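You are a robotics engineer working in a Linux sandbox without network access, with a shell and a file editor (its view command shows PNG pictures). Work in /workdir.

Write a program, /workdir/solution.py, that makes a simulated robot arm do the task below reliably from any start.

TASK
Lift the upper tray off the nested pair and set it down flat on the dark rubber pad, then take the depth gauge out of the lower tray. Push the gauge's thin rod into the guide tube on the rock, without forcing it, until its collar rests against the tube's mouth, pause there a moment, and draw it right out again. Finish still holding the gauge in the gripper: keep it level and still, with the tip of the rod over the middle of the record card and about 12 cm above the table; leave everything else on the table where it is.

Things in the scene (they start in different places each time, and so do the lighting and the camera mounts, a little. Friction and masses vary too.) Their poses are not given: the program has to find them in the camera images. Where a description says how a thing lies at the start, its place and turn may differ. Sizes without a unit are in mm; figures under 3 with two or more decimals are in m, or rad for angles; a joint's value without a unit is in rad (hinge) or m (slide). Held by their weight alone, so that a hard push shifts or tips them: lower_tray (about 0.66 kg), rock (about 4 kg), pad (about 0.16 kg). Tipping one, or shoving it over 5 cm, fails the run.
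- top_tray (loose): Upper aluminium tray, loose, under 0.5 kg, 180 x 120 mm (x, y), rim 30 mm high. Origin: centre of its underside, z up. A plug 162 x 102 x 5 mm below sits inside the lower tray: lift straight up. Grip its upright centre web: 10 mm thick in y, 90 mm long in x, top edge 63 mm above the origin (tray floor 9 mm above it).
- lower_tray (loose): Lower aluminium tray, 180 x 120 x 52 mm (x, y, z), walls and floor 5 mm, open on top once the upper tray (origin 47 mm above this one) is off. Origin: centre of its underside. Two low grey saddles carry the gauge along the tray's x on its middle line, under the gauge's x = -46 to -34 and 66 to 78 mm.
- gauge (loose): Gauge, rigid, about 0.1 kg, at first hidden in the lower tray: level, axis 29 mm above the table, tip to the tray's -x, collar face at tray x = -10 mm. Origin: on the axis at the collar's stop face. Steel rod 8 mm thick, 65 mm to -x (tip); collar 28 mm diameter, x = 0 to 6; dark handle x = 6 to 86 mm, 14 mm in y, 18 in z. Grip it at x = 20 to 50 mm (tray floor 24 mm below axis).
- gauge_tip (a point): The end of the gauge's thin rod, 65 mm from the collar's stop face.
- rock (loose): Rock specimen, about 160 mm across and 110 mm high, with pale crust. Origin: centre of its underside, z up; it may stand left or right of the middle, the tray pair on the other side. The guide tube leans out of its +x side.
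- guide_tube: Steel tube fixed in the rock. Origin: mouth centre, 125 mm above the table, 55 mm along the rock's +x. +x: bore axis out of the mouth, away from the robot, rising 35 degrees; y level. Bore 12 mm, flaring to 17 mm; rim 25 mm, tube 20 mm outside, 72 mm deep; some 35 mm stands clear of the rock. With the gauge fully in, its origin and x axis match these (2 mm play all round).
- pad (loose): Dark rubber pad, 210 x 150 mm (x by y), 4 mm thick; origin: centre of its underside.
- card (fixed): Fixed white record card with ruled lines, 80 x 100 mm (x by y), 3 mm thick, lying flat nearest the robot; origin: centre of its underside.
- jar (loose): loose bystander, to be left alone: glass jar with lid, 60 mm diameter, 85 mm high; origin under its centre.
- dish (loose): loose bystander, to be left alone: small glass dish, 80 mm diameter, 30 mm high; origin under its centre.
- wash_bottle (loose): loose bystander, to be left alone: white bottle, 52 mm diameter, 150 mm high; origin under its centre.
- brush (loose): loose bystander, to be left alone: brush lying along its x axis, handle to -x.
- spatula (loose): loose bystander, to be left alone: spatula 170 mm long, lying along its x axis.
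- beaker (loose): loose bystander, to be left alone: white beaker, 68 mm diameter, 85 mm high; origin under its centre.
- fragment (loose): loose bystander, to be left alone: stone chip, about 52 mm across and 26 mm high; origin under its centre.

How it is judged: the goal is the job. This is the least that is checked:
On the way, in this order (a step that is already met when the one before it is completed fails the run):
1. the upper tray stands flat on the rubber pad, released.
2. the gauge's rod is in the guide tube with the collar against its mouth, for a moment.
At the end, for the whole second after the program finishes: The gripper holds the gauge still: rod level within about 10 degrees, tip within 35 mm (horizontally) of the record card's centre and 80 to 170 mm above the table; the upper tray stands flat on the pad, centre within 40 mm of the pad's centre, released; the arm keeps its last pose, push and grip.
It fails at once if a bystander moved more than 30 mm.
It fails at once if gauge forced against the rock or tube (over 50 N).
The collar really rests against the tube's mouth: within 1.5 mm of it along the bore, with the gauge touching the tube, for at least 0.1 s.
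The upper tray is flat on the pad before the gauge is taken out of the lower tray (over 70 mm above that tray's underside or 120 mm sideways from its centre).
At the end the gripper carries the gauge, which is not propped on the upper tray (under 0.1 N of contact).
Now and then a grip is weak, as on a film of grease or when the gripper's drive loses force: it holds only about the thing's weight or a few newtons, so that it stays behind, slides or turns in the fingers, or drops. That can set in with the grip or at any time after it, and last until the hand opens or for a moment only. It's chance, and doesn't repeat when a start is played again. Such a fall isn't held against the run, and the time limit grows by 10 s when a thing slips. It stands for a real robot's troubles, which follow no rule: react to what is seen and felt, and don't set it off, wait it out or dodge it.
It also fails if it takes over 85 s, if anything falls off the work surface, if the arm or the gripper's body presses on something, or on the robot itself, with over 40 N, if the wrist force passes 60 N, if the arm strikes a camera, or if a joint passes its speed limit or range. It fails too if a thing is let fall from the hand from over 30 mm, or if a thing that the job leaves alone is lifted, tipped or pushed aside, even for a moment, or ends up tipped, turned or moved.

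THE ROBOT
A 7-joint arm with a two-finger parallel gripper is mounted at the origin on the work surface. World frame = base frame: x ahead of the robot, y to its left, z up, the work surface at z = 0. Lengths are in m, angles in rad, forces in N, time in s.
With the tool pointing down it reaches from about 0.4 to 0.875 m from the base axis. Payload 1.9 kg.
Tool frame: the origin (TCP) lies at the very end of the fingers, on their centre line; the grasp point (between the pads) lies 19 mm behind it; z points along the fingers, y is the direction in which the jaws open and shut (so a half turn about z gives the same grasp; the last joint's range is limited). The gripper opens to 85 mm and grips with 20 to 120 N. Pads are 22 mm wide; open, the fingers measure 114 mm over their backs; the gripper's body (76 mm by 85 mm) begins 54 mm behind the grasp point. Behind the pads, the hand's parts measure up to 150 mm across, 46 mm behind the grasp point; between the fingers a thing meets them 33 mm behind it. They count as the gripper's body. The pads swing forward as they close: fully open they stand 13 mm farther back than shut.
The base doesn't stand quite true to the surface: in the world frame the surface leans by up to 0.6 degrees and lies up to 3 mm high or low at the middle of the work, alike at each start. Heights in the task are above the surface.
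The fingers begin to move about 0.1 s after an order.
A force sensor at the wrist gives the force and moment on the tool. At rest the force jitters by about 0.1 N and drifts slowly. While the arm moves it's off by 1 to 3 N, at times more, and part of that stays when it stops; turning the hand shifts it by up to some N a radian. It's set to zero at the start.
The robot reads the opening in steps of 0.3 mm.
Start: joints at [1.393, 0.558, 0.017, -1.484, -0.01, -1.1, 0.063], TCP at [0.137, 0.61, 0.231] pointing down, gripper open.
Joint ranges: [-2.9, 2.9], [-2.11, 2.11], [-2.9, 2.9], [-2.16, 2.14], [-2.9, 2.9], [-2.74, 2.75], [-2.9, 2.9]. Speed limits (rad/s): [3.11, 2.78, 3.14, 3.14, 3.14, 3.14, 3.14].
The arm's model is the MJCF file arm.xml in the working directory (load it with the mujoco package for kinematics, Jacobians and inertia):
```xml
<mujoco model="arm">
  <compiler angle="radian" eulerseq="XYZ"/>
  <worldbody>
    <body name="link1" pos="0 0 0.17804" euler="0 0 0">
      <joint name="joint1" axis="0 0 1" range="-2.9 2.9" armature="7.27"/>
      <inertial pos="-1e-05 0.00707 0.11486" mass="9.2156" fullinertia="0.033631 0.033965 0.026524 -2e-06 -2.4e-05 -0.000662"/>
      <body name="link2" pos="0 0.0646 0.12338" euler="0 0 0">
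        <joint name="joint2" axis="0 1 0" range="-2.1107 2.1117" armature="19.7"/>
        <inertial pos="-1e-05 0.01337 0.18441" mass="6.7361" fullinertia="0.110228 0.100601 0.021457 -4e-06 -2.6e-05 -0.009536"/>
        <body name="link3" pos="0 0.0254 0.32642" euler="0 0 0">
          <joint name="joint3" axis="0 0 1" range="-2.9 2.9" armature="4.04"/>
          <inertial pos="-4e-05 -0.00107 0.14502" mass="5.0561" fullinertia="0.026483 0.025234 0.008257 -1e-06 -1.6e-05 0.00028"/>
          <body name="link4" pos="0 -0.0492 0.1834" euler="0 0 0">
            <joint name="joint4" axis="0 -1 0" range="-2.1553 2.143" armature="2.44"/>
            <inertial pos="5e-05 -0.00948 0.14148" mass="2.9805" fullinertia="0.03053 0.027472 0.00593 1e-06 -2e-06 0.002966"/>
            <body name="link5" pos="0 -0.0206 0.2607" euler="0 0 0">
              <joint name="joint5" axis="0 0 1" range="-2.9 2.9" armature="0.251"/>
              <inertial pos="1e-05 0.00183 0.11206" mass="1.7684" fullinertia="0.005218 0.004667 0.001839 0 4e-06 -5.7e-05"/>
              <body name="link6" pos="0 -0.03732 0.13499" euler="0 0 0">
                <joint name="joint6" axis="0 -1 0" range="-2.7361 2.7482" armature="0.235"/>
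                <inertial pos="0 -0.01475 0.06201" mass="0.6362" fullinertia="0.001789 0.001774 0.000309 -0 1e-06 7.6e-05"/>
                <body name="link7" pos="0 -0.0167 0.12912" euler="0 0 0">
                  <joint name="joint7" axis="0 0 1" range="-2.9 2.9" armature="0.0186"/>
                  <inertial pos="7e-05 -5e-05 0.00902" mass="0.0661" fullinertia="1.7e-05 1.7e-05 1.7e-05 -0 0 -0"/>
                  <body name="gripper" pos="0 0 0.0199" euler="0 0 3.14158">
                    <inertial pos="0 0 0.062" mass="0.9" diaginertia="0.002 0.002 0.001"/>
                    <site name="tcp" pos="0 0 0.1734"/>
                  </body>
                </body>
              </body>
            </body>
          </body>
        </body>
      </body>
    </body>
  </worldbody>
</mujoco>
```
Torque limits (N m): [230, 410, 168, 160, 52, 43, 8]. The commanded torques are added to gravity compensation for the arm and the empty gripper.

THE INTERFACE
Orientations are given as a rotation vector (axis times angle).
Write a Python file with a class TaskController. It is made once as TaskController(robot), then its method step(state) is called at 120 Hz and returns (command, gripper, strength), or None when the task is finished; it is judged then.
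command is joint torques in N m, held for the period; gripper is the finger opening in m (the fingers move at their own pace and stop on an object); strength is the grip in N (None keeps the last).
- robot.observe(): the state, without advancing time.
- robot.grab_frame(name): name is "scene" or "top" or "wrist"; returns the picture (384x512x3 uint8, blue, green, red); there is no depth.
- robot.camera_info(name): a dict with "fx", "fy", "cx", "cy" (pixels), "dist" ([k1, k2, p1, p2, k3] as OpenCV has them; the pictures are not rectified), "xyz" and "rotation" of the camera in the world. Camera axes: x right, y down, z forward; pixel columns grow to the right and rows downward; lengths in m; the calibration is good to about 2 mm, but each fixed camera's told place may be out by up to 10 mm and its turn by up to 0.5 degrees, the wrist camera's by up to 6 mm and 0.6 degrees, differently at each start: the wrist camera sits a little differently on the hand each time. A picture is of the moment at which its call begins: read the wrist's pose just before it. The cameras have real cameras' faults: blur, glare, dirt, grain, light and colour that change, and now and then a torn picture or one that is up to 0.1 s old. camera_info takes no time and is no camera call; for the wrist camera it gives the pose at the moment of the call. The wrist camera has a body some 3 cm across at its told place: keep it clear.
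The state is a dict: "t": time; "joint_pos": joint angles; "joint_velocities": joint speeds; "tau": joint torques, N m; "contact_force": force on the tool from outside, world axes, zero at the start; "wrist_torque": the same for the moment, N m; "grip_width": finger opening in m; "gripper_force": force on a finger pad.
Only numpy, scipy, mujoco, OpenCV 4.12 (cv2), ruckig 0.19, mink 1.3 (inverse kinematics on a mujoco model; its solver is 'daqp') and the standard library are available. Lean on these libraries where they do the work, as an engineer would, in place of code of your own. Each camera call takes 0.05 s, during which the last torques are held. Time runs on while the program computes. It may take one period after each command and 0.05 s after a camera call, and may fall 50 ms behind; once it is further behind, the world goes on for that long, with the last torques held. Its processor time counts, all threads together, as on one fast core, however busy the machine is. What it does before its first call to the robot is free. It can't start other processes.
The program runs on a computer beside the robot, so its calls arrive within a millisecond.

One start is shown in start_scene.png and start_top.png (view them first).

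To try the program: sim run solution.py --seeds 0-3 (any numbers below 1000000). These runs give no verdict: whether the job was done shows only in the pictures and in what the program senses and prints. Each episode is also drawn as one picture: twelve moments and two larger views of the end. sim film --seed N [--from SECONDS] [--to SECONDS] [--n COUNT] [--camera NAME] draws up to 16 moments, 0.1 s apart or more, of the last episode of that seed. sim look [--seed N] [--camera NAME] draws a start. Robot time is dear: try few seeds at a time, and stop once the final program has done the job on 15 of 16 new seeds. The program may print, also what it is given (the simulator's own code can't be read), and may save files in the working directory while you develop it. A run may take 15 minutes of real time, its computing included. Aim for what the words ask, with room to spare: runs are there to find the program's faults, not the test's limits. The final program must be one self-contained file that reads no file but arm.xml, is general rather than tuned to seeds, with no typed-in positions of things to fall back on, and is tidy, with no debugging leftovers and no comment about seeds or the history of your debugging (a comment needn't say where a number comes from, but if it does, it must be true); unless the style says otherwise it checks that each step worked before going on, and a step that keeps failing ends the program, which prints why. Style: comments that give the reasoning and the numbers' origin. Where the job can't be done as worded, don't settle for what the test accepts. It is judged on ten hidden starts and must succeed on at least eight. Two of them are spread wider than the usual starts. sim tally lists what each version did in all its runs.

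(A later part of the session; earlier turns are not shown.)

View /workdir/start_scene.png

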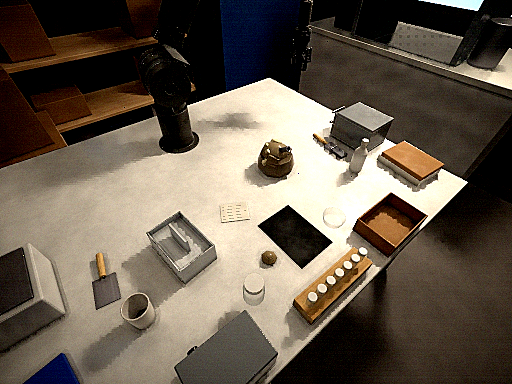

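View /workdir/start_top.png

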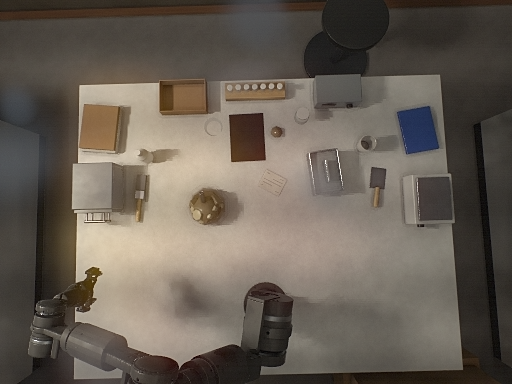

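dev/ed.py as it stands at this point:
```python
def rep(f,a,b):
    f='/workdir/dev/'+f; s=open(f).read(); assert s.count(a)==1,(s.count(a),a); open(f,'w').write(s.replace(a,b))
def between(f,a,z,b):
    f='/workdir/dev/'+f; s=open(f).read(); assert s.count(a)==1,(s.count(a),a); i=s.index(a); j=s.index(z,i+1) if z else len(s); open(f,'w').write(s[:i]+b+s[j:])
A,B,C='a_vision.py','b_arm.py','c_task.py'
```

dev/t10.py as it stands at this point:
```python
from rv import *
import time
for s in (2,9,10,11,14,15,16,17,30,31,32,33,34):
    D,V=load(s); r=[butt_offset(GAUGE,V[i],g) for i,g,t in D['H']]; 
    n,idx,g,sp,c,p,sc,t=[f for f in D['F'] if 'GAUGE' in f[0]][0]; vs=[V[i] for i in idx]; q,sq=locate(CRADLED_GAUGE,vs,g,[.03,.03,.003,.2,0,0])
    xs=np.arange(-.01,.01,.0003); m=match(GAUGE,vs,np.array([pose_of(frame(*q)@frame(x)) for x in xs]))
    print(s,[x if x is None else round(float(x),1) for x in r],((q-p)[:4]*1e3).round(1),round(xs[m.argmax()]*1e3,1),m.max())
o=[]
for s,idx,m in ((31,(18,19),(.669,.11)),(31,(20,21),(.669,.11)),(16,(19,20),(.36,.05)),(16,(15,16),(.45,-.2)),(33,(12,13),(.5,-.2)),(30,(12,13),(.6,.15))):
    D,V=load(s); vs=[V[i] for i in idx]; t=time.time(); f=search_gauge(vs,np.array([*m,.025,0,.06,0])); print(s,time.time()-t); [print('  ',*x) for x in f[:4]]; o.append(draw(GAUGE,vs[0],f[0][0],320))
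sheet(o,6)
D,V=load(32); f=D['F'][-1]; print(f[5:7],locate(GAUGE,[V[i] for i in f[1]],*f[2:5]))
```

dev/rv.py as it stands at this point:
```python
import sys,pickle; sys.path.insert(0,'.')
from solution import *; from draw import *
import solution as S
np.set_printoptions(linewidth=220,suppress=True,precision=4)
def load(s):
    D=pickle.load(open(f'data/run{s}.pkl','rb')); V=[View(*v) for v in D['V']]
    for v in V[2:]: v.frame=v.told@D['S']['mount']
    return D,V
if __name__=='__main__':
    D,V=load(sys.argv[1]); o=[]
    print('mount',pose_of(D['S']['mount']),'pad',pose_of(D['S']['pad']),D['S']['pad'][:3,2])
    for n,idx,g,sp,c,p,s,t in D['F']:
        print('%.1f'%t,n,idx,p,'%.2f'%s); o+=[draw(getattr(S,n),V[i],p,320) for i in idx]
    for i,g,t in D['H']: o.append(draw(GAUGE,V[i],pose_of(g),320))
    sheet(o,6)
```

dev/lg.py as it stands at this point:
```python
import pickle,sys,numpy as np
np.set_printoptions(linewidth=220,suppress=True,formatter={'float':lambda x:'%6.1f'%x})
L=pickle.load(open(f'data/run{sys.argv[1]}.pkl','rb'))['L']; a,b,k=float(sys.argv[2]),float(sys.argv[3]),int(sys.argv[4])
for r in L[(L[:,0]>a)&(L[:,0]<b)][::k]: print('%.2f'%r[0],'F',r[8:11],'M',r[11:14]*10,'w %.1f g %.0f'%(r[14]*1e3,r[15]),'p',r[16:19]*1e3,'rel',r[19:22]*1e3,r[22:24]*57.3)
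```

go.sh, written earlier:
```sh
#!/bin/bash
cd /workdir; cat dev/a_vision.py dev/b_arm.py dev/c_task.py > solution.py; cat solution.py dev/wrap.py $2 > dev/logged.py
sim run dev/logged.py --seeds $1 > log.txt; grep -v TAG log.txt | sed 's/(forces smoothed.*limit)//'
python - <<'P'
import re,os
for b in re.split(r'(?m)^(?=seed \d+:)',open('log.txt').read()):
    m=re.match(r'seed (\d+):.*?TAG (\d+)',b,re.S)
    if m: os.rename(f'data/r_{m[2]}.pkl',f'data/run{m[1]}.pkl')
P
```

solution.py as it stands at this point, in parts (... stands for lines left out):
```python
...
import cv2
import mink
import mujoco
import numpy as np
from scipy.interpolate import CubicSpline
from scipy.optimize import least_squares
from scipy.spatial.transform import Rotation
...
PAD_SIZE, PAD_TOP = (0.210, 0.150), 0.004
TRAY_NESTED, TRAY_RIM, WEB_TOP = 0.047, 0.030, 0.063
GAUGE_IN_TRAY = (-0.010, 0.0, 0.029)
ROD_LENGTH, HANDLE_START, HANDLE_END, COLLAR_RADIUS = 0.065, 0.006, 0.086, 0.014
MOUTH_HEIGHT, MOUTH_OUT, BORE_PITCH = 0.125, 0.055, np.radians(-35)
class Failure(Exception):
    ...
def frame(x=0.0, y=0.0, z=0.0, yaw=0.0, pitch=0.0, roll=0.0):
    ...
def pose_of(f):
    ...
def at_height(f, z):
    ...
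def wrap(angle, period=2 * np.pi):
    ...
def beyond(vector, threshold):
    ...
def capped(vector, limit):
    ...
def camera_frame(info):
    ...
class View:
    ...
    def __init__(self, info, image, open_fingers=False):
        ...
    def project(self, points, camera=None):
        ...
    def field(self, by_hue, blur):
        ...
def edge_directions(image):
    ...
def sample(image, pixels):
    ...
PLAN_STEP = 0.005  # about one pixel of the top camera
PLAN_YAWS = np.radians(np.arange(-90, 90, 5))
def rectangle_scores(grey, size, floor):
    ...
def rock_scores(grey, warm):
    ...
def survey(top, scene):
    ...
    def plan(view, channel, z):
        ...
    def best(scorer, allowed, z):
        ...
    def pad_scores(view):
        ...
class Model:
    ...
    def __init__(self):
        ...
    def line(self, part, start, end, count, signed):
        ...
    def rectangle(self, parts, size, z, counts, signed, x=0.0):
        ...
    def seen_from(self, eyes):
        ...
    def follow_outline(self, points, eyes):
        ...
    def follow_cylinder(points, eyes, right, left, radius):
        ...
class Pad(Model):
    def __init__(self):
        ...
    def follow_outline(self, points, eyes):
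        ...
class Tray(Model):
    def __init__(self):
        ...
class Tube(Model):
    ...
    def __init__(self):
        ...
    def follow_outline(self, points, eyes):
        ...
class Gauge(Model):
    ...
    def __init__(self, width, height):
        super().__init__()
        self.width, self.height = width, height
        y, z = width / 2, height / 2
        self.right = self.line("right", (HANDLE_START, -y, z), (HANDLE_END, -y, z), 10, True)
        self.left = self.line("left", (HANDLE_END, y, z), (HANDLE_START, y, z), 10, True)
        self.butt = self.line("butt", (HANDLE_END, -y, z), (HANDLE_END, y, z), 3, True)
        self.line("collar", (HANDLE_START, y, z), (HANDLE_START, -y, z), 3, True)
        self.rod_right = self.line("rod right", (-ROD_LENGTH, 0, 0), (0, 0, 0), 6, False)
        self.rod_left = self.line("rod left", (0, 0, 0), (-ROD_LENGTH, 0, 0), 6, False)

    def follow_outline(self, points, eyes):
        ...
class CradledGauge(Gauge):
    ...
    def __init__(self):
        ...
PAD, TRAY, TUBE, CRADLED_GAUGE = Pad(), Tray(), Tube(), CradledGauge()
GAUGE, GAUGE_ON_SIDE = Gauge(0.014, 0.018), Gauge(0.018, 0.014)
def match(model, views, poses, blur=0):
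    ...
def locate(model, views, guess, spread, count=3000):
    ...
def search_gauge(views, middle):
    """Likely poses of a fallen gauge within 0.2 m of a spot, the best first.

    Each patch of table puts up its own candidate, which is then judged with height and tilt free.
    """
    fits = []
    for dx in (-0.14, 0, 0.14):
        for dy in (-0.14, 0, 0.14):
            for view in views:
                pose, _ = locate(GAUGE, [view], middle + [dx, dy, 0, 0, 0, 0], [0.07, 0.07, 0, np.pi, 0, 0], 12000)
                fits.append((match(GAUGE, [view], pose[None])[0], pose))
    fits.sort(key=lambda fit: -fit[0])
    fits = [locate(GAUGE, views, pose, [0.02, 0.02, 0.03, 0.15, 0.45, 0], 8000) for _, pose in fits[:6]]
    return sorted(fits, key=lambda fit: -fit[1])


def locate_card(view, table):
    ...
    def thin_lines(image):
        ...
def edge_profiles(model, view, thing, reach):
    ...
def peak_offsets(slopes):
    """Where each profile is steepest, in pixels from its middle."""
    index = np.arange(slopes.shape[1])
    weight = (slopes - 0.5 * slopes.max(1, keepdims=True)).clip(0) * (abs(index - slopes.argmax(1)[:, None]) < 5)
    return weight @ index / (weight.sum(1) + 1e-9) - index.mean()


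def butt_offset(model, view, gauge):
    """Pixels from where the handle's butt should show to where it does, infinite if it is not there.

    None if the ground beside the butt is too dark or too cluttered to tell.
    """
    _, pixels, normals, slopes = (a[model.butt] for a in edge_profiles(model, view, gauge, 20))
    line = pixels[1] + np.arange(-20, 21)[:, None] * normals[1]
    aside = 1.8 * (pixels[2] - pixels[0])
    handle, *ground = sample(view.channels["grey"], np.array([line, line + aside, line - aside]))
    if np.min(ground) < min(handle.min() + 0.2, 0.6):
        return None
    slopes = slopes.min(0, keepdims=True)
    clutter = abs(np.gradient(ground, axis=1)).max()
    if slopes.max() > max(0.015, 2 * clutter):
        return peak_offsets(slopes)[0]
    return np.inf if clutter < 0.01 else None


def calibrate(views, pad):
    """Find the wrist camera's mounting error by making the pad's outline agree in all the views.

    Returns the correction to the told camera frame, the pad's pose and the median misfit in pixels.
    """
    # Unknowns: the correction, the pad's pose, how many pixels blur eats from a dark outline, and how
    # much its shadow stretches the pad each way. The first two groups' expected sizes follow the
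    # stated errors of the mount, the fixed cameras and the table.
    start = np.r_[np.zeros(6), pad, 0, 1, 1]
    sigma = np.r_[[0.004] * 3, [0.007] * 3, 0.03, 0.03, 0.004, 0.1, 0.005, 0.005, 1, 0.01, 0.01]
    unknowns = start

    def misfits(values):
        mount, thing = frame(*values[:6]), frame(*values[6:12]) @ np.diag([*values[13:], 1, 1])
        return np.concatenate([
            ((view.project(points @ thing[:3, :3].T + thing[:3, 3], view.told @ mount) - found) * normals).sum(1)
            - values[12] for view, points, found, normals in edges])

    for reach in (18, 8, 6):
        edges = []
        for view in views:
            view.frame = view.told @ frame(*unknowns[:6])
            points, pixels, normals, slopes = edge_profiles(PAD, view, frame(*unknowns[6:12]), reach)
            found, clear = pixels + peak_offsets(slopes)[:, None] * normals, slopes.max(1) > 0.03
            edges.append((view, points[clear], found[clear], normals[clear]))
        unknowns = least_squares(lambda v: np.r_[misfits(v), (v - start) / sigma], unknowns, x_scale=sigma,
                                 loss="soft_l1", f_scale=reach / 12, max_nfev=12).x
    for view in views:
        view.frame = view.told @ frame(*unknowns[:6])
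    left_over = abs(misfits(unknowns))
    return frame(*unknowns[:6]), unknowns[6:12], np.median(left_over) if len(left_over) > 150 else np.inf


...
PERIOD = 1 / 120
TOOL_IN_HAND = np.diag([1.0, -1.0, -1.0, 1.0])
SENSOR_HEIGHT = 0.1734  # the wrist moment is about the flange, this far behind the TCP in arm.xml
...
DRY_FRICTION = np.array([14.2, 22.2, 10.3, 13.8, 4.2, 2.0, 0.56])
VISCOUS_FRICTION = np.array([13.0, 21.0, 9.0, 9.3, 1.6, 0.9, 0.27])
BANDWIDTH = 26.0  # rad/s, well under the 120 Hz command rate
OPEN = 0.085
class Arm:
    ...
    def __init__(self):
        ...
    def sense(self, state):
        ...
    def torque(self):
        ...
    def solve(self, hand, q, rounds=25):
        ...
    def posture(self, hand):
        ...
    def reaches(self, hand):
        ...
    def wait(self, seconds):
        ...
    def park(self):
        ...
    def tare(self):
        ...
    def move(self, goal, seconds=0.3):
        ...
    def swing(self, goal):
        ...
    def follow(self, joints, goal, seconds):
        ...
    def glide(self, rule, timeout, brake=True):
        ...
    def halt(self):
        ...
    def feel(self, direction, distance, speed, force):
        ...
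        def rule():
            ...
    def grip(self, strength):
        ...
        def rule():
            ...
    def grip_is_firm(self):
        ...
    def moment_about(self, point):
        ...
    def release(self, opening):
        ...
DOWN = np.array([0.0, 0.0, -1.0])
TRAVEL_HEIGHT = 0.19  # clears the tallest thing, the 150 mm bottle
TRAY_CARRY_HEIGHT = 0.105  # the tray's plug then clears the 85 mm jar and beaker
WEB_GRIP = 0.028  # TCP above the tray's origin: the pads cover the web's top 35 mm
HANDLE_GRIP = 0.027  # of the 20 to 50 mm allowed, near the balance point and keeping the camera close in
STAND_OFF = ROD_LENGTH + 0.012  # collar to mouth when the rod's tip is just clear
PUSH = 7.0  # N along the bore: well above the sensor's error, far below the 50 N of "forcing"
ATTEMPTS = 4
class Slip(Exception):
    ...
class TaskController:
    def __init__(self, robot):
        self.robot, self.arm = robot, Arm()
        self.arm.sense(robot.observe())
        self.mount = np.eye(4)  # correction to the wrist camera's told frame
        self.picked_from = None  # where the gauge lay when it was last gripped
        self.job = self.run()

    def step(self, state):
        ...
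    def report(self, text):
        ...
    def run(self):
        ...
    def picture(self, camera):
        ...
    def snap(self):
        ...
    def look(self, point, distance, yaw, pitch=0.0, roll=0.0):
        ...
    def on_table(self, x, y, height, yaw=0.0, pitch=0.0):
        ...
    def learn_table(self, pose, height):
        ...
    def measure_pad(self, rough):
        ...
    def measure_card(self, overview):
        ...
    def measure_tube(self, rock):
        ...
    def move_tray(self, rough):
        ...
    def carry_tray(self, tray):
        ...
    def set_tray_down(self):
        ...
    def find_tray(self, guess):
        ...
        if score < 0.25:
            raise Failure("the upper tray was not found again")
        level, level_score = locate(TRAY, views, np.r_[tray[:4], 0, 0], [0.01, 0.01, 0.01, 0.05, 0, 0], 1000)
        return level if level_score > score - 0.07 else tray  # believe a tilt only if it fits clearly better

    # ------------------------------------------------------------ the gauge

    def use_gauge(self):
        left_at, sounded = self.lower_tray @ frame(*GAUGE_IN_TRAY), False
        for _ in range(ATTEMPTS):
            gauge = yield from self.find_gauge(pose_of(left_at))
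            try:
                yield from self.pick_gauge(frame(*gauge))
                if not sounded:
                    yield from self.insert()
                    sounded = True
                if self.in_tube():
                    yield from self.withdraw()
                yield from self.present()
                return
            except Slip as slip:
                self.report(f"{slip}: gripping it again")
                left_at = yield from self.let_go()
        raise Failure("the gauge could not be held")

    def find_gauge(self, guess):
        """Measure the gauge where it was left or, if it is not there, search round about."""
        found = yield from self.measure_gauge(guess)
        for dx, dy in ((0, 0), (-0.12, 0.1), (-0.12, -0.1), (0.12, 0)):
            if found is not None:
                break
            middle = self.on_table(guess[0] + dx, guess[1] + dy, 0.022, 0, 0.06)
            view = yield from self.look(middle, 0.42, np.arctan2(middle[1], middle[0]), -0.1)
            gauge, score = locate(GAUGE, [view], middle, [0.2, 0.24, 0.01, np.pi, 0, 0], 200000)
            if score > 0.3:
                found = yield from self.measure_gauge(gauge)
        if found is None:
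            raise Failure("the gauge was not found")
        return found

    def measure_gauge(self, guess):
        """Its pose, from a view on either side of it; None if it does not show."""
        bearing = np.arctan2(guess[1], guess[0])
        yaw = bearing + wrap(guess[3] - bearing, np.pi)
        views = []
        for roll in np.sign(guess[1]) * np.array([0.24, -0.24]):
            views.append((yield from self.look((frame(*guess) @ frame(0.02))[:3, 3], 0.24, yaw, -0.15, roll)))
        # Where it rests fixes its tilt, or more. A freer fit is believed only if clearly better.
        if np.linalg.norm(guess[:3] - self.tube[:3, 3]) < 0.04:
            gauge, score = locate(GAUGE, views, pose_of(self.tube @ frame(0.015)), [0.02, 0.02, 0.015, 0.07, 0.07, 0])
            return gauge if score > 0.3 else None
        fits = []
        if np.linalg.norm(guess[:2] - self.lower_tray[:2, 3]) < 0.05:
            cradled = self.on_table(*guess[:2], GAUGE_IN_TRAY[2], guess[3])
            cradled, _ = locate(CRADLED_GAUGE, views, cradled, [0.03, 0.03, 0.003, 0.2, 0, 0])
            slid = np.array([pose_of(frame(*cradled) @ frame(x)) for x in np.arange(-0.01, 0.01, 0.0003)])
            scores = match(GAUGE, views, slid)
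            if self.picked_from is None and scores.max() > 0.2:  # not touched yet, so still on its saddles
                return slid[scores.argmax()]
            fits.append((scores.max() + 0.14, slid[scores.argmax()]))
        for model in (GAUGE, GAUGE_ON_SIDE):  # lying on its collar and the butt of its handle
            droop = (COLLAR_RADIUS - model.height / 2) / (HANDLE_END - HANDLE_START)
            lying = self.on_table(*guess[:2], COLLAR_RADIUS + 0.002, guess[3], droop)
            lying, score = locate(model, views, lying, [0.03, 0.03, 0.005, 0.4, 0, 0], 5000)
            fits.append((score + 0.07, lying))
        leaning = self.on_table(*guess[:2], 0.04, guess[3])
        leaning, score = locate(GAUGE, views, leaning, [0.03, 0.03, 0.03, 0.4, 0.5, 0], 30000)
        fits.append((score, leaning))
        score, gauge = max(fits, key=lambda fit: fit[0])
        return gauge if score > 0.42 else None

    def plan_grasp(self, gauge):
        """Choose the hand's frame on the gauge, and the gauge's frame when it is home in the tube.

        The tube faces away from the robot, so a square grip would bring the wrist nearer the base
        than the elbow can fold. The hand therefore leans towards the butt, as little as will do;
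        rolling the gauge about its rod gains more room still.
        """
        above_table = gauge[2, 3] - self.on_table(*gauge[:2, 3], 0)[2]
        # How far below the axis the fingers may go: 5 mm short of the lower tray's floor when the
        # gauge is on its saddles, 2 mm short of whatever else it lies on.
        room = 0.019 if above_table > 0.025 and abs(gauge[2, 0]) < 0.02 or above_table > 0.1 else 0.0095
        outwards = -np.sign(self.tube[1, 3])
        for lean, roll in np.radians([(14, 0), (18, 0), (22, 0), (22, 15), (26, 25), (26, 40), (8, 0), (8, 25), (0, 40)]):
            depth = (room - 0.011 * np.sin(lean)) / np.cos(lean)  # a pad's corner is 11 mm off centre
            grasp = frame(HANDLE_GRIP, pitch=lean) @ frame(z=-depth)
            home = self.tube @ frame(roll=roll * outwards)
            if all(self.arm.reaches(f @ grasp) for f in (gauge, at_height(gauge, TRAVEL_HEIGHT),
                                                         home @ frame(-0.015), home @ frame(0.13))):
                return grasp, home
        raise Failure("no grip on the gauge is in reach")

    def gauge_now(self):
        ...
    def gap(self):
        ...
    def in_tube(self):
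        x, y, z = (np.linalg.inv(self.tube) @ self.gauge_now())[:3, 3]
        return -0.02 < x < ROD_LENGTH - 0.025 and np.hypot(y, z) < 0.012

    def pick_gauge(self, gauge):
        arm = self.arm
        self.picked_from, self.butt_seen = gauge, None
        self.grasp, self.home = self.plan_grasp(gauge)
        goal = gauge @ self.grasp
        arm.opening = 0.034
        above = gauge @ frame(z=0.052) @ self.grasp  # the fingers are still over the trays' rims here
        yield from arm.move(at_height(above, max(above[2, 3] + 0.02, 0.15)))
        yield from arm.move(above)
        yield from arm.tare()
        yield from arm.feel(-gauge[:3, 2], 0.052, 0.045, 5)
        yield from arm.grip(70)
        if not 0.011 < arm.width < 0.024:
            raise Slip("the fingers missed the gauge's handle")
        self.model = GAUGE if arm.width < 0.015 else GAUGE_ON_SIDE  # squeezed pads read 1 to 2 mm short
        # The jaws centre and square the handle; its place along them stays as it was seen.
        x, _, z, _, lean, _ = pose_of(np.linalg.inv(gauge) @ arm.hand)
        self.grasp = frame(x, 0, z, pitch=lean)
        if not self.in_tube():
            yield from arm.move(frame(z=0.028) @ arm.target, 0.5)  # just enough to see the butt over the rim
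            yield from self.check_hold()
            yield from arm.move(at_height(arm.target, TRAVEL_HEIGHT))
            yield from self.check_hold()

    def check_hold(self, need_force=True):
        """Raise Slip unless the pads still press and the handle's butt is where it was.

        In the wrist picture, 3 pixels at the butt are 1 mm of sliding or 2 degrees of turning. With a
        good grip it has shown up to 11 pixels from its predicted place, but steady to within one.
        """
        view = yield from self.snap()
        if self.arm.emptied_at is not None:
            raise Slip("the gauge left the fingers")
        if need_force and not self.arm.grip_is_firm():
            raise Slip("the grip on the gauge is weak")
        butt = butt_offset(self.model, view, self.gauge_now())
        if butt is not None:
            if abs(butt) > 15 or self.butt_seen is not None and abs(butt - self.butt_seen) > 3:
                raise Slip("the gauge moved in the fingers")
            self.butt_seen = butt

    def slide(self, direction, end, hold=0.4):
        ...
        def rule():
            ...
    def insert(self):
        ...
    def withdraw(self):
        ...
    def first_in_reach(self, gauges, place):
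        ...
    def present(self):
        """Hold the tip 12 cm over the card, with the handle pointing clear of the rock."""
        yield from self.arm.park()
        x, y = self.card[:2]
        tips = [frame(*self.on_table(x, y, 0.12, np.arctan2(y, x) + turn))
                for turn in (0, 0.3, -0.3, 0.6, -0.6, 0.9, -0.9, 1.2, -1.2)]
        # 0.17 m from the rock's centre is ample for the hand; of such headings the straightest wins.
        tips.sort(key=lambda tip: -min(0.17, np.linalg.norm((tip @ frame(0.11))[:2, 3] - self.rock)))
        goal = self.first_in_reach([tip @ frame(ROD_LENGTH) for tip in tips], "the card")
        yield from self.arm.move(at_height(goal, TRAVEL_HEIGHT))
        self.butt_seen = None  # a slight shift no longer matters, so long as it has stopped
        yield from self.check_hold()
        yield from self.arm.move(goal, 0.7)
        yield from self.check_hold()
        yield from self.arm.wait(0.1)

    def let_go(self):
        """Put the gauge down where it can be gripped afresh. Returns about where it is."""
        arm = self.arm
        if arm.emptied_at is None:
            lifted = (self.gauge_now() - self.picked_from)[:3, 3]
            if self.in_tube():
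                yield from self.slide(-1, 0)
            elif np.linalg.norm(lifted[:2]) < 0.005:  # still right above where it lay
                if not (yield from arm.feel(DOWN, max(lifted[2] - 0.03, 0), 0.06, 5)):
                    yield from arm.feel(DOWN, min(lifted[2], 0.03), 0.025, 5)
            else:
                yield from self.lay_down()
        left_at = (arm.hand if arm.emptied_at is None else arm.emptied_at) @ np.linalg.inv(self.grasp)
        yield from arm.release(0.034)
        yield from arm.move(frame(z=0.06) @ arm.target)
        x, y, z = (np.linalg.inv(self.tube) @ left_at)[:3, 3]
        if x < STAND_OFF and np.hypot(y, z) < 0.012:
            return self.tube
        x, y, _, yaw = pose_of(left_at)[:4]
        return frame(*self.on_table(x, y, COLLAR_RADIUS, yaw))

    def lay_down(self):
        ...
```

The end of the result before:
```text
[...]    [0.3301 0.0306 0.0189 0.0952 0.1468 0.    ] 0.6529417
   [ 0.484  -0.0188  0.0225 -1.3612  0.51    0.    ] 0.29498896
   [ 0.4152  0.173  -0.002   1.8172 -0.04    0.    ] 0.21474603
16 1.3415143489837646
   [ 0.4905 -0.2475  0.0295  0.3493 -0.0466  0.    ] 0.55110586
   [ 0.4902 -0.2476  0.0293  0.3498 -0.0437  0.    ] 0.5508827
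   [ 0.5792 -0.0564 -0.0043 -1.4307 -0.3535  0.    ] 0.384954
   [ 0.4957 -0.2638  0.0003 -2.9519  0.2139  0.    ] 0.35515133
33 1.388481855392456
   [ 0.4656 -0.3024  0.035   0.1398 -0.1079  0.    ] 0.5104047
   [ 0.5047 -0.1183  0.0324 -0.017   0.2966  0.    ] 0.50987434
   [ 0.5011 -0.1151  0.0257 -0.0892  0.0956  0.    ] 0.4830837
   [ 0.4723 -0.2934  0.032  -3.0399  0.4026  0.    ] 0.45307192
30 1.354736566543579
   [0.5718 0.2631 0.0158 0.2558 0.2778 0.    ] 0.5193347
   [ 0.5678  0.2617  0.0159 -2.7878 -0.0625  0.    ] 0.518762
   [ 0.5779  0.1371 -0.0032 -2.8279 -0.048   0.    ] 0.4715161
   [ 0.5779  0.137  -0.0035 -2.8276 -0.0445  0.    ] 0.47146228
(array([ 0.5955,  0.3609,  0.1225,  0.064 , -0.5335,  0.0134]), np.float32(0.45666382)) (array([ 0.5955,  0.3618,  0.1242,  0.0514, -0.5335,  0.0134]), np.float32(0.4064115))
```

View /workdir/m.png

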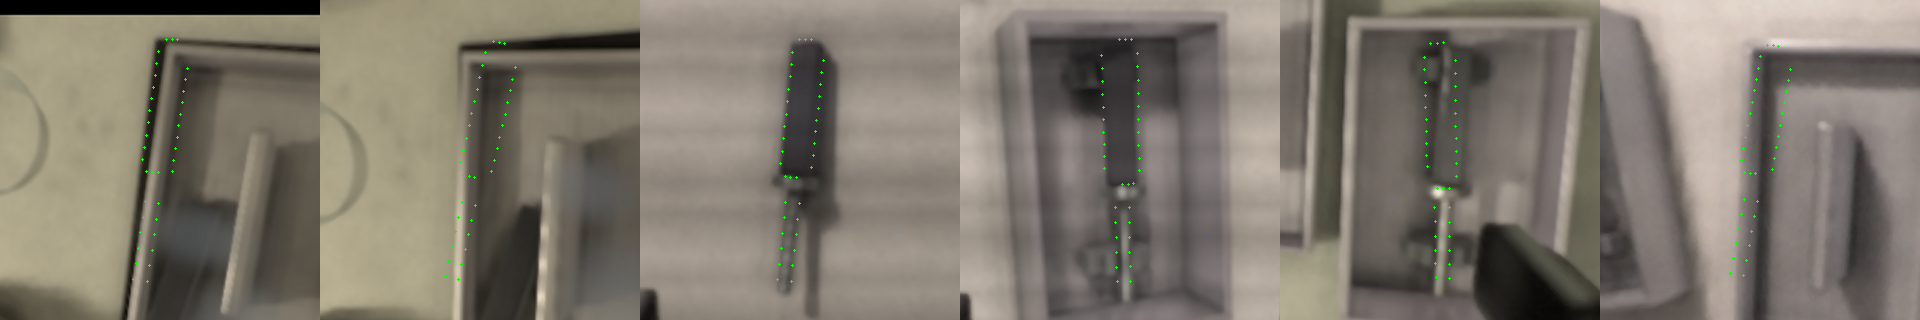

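```bash
cd /workdir/dev; python - <<'E'
from ed import *
rep(A,'''        self.line("collar", (HANDLE_START, y, z), (HANDLE_START, -y, z), 3, True)
''','''        collar = self.line("collar", (HANDLE_START, y, z), (HANDLE_START, -y, z), 3, True)
        self.parts.update({k: [k] for k in collar})  # counted heavily: a shaded tray wall has no bright collar
''')
rep(A,'''    fits = [locate(GAUGE, views, pose, [0.02, 0.02, 0.03, 0.15, 0.45, 0], 8000) for _, pose in fits[:6]]''','''    fits = [locate(GAUGE, views, pose + [0, 0, 0.012, 0, 0, 0], [0.02, 0.02, 0.027, 0.2, 0.45, 0], 8000)
            for _, pose in fits[:8]]''')
E
cd ..; cat dev/a_vision.py dev/b_arm.py dev/c_task.py > solution.py; python dev/t10.py | sed 's/\[None.*\] \[/[/'
```

View /workdir/m.png

```text
2 [ 0.5  0.1 -0.3  2.3] -0.1 0.6269448
9 [-0.1  0.1  0.2  1.8] 0.2 0.58491695
10 [-0.1  0.7 -0.4  4.6] 0.2 0.6533401
11 [0.1 0.2 0.2 7. ] -0.1 0.5352696
14 [-0.3 -0.3  0.   0.7] -0.4 0.51226735
15 [-0.2  0.   0.2 -0.3] -0.1 0.6237625
16 [-0.5 -0.  -0.6 -0.2] -0.4 0.5507493
17 [-0.3 -0.  -0.1 -1. ] -0.1 0.65367734
30 [-0.4  0.1  0.5 -1.3] -0.4 0.5734515
31 [ 0.8  0.7  2.5 10.9] -0.1 0.46526375
32 [ 0.  -0.1 -0.1 -0.5] -0.1 0.71213496
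33 [-0.2  0.1  0.1 -2.8] -0.1 0.5827967
34 [-0.3  0.2  0.5  1. ] -0.4 0.670136
31 1.3430695533752441
   [ 0.642   0.0715  0.0354 -0.3772  0.2579  0.    ] 0.6264802
   [ 0.7276  0.0414  0.0112  2.9654 -0.0634  0.    ] 0.47626278
   [ 0.6151  0.0152  0.0553  1.2024 -0.0115  0.    ] 0.40859243
   [ 0.6152  0.0153  0.0555  1.2078 -0.0034  0.    ] 0.40790698
31 1.3856003284454346
   [ 0.647   0.0775  0.0379 -0.5112  0.1744  0.    ] 0.5930506
   [0.7275 0.041  0.01   2.8378 0.0656 0.    ] 0.4746962
   [0.728  0.0462 0.01   2.9351 0.0266 0.    ] 0.4582112
   [ 0.826   0.2402  0.0503 -1.4837  0.4757  0.    ] 0.40143904
16 1.2918429374694824
   [0.33   0.0324 0.0173 0.0555 0.1311 0.    ] 0.7074555
   [0.33   0.0325 0.0174 0.0526 0.1356 0.    ] 0.7070278
   [ 0.2794 -0.0012  0.0117  1.8428  0.145   0.    ] 0.2829778
   [ 0.4729 -0.0903  0.064  -1.322   0.1993  0.    ] 0.2815327
16 1.319481372833252
   [ 0.4891 -0.2467  0.0318  0.3247  0.0119  0.    ] 0.6289437
   [ 0.5941 -0.1423  0.01    1.8844 -0.3638  0.    ] 0.4321042
   [ 0.5937 -0.143   0.01    1.8639 -0.3269  0.    ] 0.43079898
   [ 0.5908 -0.2769  0.0462  1.9511  0.506   0.    ] 0.43078223
33 1.2453622817993164
   [ 0.4663 -0.2984  0.04    0.0085  0.0656  0.    ] 0.59621215
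   [ 0.466  -0.3025  0.0349  0.1403 -0.1135  0.    ] 0.5933989
   [ 0.5576 -0.2451  0.0193  1.7666 -0.001   0.    ] 0.45545098
   [ 0.5577 -0.2452  0.0192  1.7678  0.0038  0.    ] 0.45507005
30 1.2070348262786865
   [ 0.6744  0.1715  0.0178  1.8804 -0.0391  0.    ] 0.5312387
   [ 0.6744  0.1715  0.0177  1.8823 -0.0345  0.    ] 0.5311396
   [ 0.6193  0.127   0.0182 -0.1619  0.3564  0.    ] 0.4387307
   [ 0.6849  0.1909  0.0131 -2.2737  0.0273  0.    ] 0.4386563
(array([ 0.5955,  0.3609,  0.1225,  0.064 , -0.5335,  0.0134]), np.float32(0.45666382)) (array([ 0.5956,  0.3614,  0.1232,  0.0514, -0.5335,  0.0134]), np.float32(0.498242))
```

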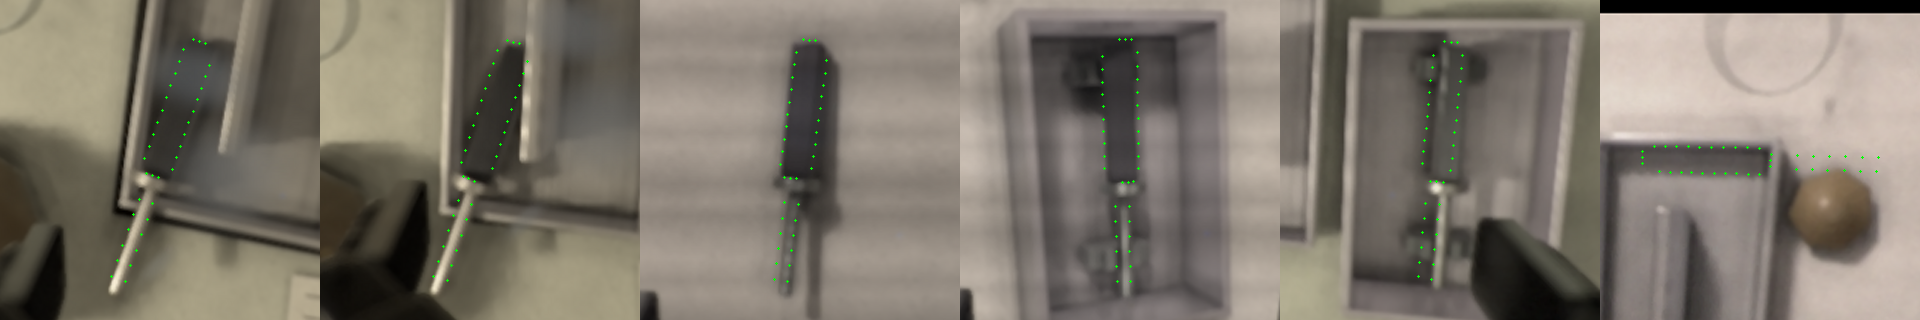

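```bash
cd /workdir/dev; python - <<'E'
from ed import *
between(A,'def butt_offset(','def calibrate(','''def butt_offset(model, view, gauge, last_seen):
    """Pixels from where the handle's butt should show to where it does, infinite if it is not there.

    None if the ground beside the butt is too dark or too cluttered to tell.
    """
    middle, reach = (0, 20) if last_seen is None else (last_seen, 7)
    _, pixels, normals, _ = (a[model.butt] for a in edge_profiles(model, view, gauge, 0))
    line = pixels[1] + (middle + np.arange(-reach, reach + 1))[:, None] * normals[1]
    across = np.array([-0.4, 0, 0.4, -1.8, 1.8])[:, None, None] * (pixels[2] - pixels[0])  # in half widths
    handle, ground = np.split(sample(view.channels["grey"], line + across), [3])
    if ground.min() < min(handle.min() + 0.2, 0.7):
        return None
    slopes = np.gradient(handle, axis=1).min(0, keepdims=True)
    clutter = abs(np.gradient(ground, axis=1)).max()
    if slopes.max() > max(0.015, 2 * clutter):
        return middle + peak_offsets(slopes)[0]
    return np.inf if slopes.max() < 0.008 else None


''')
rep(C,'self.gauge_now())\n        if butt is','self.gauge_now(), self.butt_seen)\n        if butt is')
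rep(C,'''        self.butt_seen = None  # a slight shift no longer matters, so long as it has stopped
''','')
rep(C,'''0.5)  # just enough to see the butt over the rim
''','''0.5)  # a weak grip costs no fall yet
''')
between(C,'    def use_gauge','    def measure_gauge','''    def use_gauge(self):
        left_at, fell = self.lower_tray @ frame(*GAUGE_IN_TRAY), False
        for _ in range(ATTEMPTS):
            gauge = None if fell else (yield from self.measure_gauge(pose_of(left_at)))
            if gauge is None:
                gauge = yield from self.find_gauge(*left_at[:2, 3])
            try:
                yield from self.pick_gauge(frame(*gauge))
                if not self.sounded:
                    yield from self.insert()
                    self.sounded = True
                if self.in_tube():
                    yield from self.withdraw()
                yield from self.present()
                return
            except Slip as slip:
                self.report(f"{slip}: gripping it again")
                left_at, fell = yield from self.let_go()
        raise Failure("the gauge could not be held")

    def find_gauge(self, x, y):
        """Search for a fallen gauge round a spot, then farther afield."""
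        for dx, dy, enough in ((0, 0, 0.55), (-0.08, 0.2, 0.55), (-0.08, -0.2, 0.55), (0, 0, 0.45)):
            middle = self.on_table(np.clip(x + dx, 0.35, 0.72), np.clip(y + dy, -0.42, 0.42), 0.025, 0, 0.06)
            views = []
            for roll in (0.12, -0.12):
                views.append((yield from self.look(middle, 0.42, np.arctan2(middle[1], middle[0]), -0.1, roll)))
            candidate, score = search_gauge(views, middle)
            gauge = (yield from self.measure_gauge(candidate)) if score > enough - 0.07 else None
            if gauge is not None and self.gauge_score > enough:
                return gauge
        raise Failure("the gauge was not found")

''')
rep(C,'''            gauge = (yield from self.measure_gauge(candidate)) if score > enough - 0.07 else None
            if gauge is not None and self.gauge_score > enough:''','''            gauge = (yield from self.measure_gauge(candidate, enough)) if score > 0.42 else None
            if gauge is not None:''')
rep(C,'''"""Search for a fallen gauge round a spot, then farther afield."""''','''"""Search for a fallen gauge round a spot, then farther afield.

        Tray corners have scored up to 0.53 as a gauge, so less than that is accepted only last.
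        """''')
rep(C,'def measure_gauge(self, guess):','def measure_gauge(self, guess, enough=0.5):')
rep(C,'return gauge if score > 0.42 else None','return gauge if score > enough else None')
rep(A,'Likely poses of a fallen gauge within 0.2 m of a spot, the best first.','The likeliest pose of a fallen gauge within 0.2 m of a spot, and its score.')
rep(A,'return sorted(fits, key=lambda fit: -fit[1])','return max(fits, key=lambda fit: fit[1])')
rep(C,'''        self.job = self.run()''','''        self.sounded = False  # whether the collar has rested on the tube's mouth
        self.job = self.run()''')
between(C,'            if all(self.arm.reaches(f @ grasp)','                return grasp, home','''            stations = [gauge, at_height(gauge, TRAVEL_HEIGHT), home @ frame(-0.015), home @ frame(0.13)]
            if all(self.arm.reaches(station @ grasp) for station in stations[:2 if self.sounded else 4]):
''')
rep(C,'Returns about where it is."""','Returns about where, and if it fell."""')
rep(C,'''        yield from arm.release(0.034)
''','''        fell = arm.emptied_at is not None and np.linalg.norm((left_at - self.picked_from)[:3, 3]) > 0.05
        yield from arm.release(0.034)
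''')
rep(C,'            return self.tube\n','            return self.tube, False\n')
rep(C,'COLLAR_RADIUS, yaw))\n','COLLAR_RADIUS, yaw)), fell\n')
E
cd ..; for p in "33 gmid" "35 gend"; do set -- $p; (echo "MODE='$2'"; cat dev/fault.py) > dev/f_.py; bash dev/go.sh $1 dev/f_.py; done
```

```text
seed 33: ran (61.4 s, 4.39 s of it while the program computed)
  peaks : {'wrist_N': 8.64, 'joint_speed': 0.68}
  printed:
    card (array([0.446 , 0.0895, 0.0016]), 0.6876867413520813)
     23.6 s  tray on the pad, 0 mm off its centre
    b None b -3.6 INJECT gmid 31.85
     33.4 s  the gauge left the fingers: gripping it again
     43.5 s  the fingers missed the gauge's handle: gripping it again
     53.2 s  the fingers missed the gauge's handle: gripping it again
     59.3 s  the fingers missed the gauge's handle: gripping it again
     60.1 s  giving up: the gauge could not be held
seed 33 drawn, picture: /workdir/pics/film_44_33.png
1 run
seed 35: ran (59.15 s, 2.56 s of it while the program computed)
  peaks : {'wrist_N': 14.77, 'joint_speed': 0.68}
  printed:
    card (array([ 0.407 , -0.0995,  0.0009]), 0.7610941529273987)
     24.3 s  tray on the pad, 1 mm off its centre
    b None b -2.2 b None b -2.4  38.8 s  collar on the mouth, +1.0 mm from where the camera put it
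    b None b -2.4 INJECT gend 43.5583
     44.1 s  the gauge left the fingers: gripping it again
    b -2.6 b -1.6 b -1.6 b -1.9  57.9 s  done
seed 35 drawn, picture: /workdir/pics/film_45_35.png
1 run
```

```bash
cd /workdir; python - <<'E'
import sys; sys.path.insert(0,'dev')
from rv import *
D,V=load(33)
for f in D['F']:
    if len(f[1])==2 and 33<f[7]<51: print(f[0],f[1],f[5],f[6],f[7])
i=D['H'][2][0]; o=[D['V'][k][1] for k in range(i+1,i+5)]+[v[1] for v in D['V'][-2:]]
o+=[cv2.resize(draw(GAUGE,v,pose_of(D['S']['picked_from'])),(512,384)) for v in V[-2:]]
sheet(o,4)
E
python dev/lg.py 33 42 43.6 12
```

View /workdir/m.png

```text
GAUGE [17, 18] [0.4021 0.2146 0.0148 0.5682 0.2176 0.0019] 0.56954896 36.4833
GAUGE [17, 18] [0.4074 0.2075 0.0092 0.7229 0.2133 0.0019] 0.5565237 36.4833
GAUGE [17, 18] [0.4019 0.2144 0.0146 0.572  0.234  0.0019] 0.5679426 36.4833
GAUGE [17, 18] [0.4043 0.2105 0.0106 0.6453 0.2608 0.0019] 0.5631063 36.4833
GAUGE [17, 18] [0.4074 0.2073 0.0092 0.7247 0.2155 0.0019] 0.5566182 36.4833
GAUGE [17, 18] [0.5387 0.0121 0.0184 2.8097 0.0894 0.0019] 0.46460512 36.4833
GAUGE [17, 18] [0.5623 0.1111 0.0256 3.1458 0.3689 0.0019] 0.4637108 36.4833
GAUGE [17, 18] [ 0.4361  0.2442  0.0092 -2.3299 -0.0712  0.0019] 0.3420821 36.4833
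GAUGE [19, 20] [0.4016 0.217  0.0131 0.6546 0.0721 0.0084] 0.55849504 40.625
GAUGE_ON_SIDE [19, 20] [0.4028 0.2146 0.0124 0.6889 0.0971 0.0084] 0.5453584 40.625
GAUGE [19, 20] [ 0.3958  0.2206  0.0343  0.8682 -0.2948  0.0084] 0.456804 40.625
GAUGE [21, 22] [0.4018 0.2178 0.0173 0.6576 0.1072 0.0019] 0.66108906 46.5083
GAUGE [21, 22] [0.402  0.2178 0.0173 0.6574 0.107  0.0019] 0.6609199 46.5083
GAUGE [21, 22] [ 0.5398  0.01    0.0118  2.7511 -0.037   0.0019] 0.40055993 46.5083
GAUGE [21, 22] [ 0.4506  0.1582  0.0258  2.0503 -0.0467  0.0019] 0.33055216 46.5083
GAUGE [21, 22] [ 0.5501  0.153   0.0104 -1.6404  0.0854  0.0019] 0.3951265 46.5083
GAUGE [21, 22] [0.5605 0.1058 0.0103 3.1608 0.4962 0.0019] 0.4243696 46.5083
GAUGE [21, 22] [0.4189 0.1252 0.0103 2.1441 0.2704 0.0019] 0.35187164 46.5083
GAUGE [21, 22] [ 0.2953  0.2968  0.0374 -1.0779  0.4648  0.0019] 0.32239598 46.5083
GAUGE [23, 24] [0.4018 0.217  0.0139 0.6529 0.0713 0.0092] 0.56683695 50.5
GAUGE_ON_SIDE [23, 24] [0.4032 0.2147 0.0129 0.685  0.0963 0.0092] 0.55778265 50.5
GAUGE [23, 24] [0.4021 0.2132 0.0109 0.634  0.2298 0.0092] 0.58732617 50.5
42.01 F [  -0.1    0.3   -0.0] M [   1.3    0.0   -0.1] w 34.1 g 0 p [ 424.2  234.4  150.0] rel [   4.5  -93.4   37.6] [  33.5  -29.7]
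42.11 F [   0.0    0.2    2.4] M [   0.9    0.4    0.0] w 34.1 g 0 p [ 424.6  233.8  145.6] rel [   2.3  -93.9   33.8] [  33.4  -29.8]
42.21 F [  -0.9   -0.8    3.3] M [   0.8    0.1   -0.0] w 34.1 g 0 p [ 424.8  233.5  124.7] rel [  -9.3  -94.3   16.4] [  33.4  -29.8]
42.31 F [   1.3   -0.9    1.0] M [   1.3    0.0   -0.0] w 34.1 g 0 p [ 424.5  234.1   93.3] rel [ -27.3  -93.8   -9.3] [  33.3  -29.8]
42.41 F [   0.3   -1.7   -0.3] M [   1.3   -0.2   -0.0] w 34.1 g 0 p [ 424.4  234.2   67.0] rel [ -42.2  -93.8  -30.9] [  33.3  -29.7]
42.51 F [  -1.3   -1.5    0.2] M [  -0.2    2.4    1.6] w 34.1 g 0 p [ 423.9  233.9   57.0] rel [ -48.3  -94.1  -38.9] [  33.4  -29.8]
42.61 F [  -1.6   -2.0    0.9] M [  -0.8    2.7    1.8] w 34.1 g 0 p [ 423.8  233.8   56.7] rel [ -48.5  -94.3  -39.0] [  33.4  -29.8]
42.71 F [  -1.8   -2.1    0.9] M [  -0.9    2.7    1.8] w 34.1 g 0 p [ 423.7  233.8   56.7] rel [ -48.5  -94.3  -39.0] [  33.4  -29.8]
42.81 F [   0.0    0.2    0.4] M [   0.3    0.3   -0.1] w 34.1 g 0 p [ 423.7  233.8   56.7] rel [ -48.5  -94.3  -39.0] [  33.4  -29.8]
42.91 F [   2.4   -3.6    3.3] M [  -5.4   -2.4    2.4] w 34.1 g 2 p [ 423.0  233.0   54.1] rel [ -50.5  -95.1  -40.7] [  33.5  -29.9]
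43.01 F [   0.2   -0.5   -0.1] M [  -0.5   -0.8    0.1] w 30.4 g 0 p [ 423.1  233.2   54.5] rel [ -50.3  -94.9  -40.5] [  33.5  -29.9]
43.11 F [   1.1    1.3   -0.4] M [   1.6   -1.6   -1.2] w 15.6 g 0 p [ 423.2  233.1   54.4] rel [ -50.2  -95.0  -40.5] [  33.5  -29.9]
43.21 F [   1.0    1.4   -0.6] M [   1.7   -1.6   -1.2] w 1.1 g 0 p [ 423.1  233.1   54.5] rel [ -50.2  -95.0  -40.5] [  33.5  -29.9]
43.31 F [   1.1    1.4   -0.6] M [   1.7   -1.6   -1.4] w 0.0 g 0 p [ 423.1  233.1   54.5] rel [ -50.2  -95.0  -40.5] [  33.5  -29.9]
43.41 F [   1.0    1.4   -0.6] M [   1.7   -1.6   -1.3] w 0.0 g 0 p [ 423.1  233.1   54.5] rel [ -50.2  -95.0  -40.5] [  33.5  -29.9]
43.51 F [   1.1    1.4   -0.6] M [   1.7   -1.6   -1.3] w 0.0 g 0 p [ 423.2  233.1   54.5] rel [ -50.2  -95.0  -40.5] [  33.5  -29.9]
```

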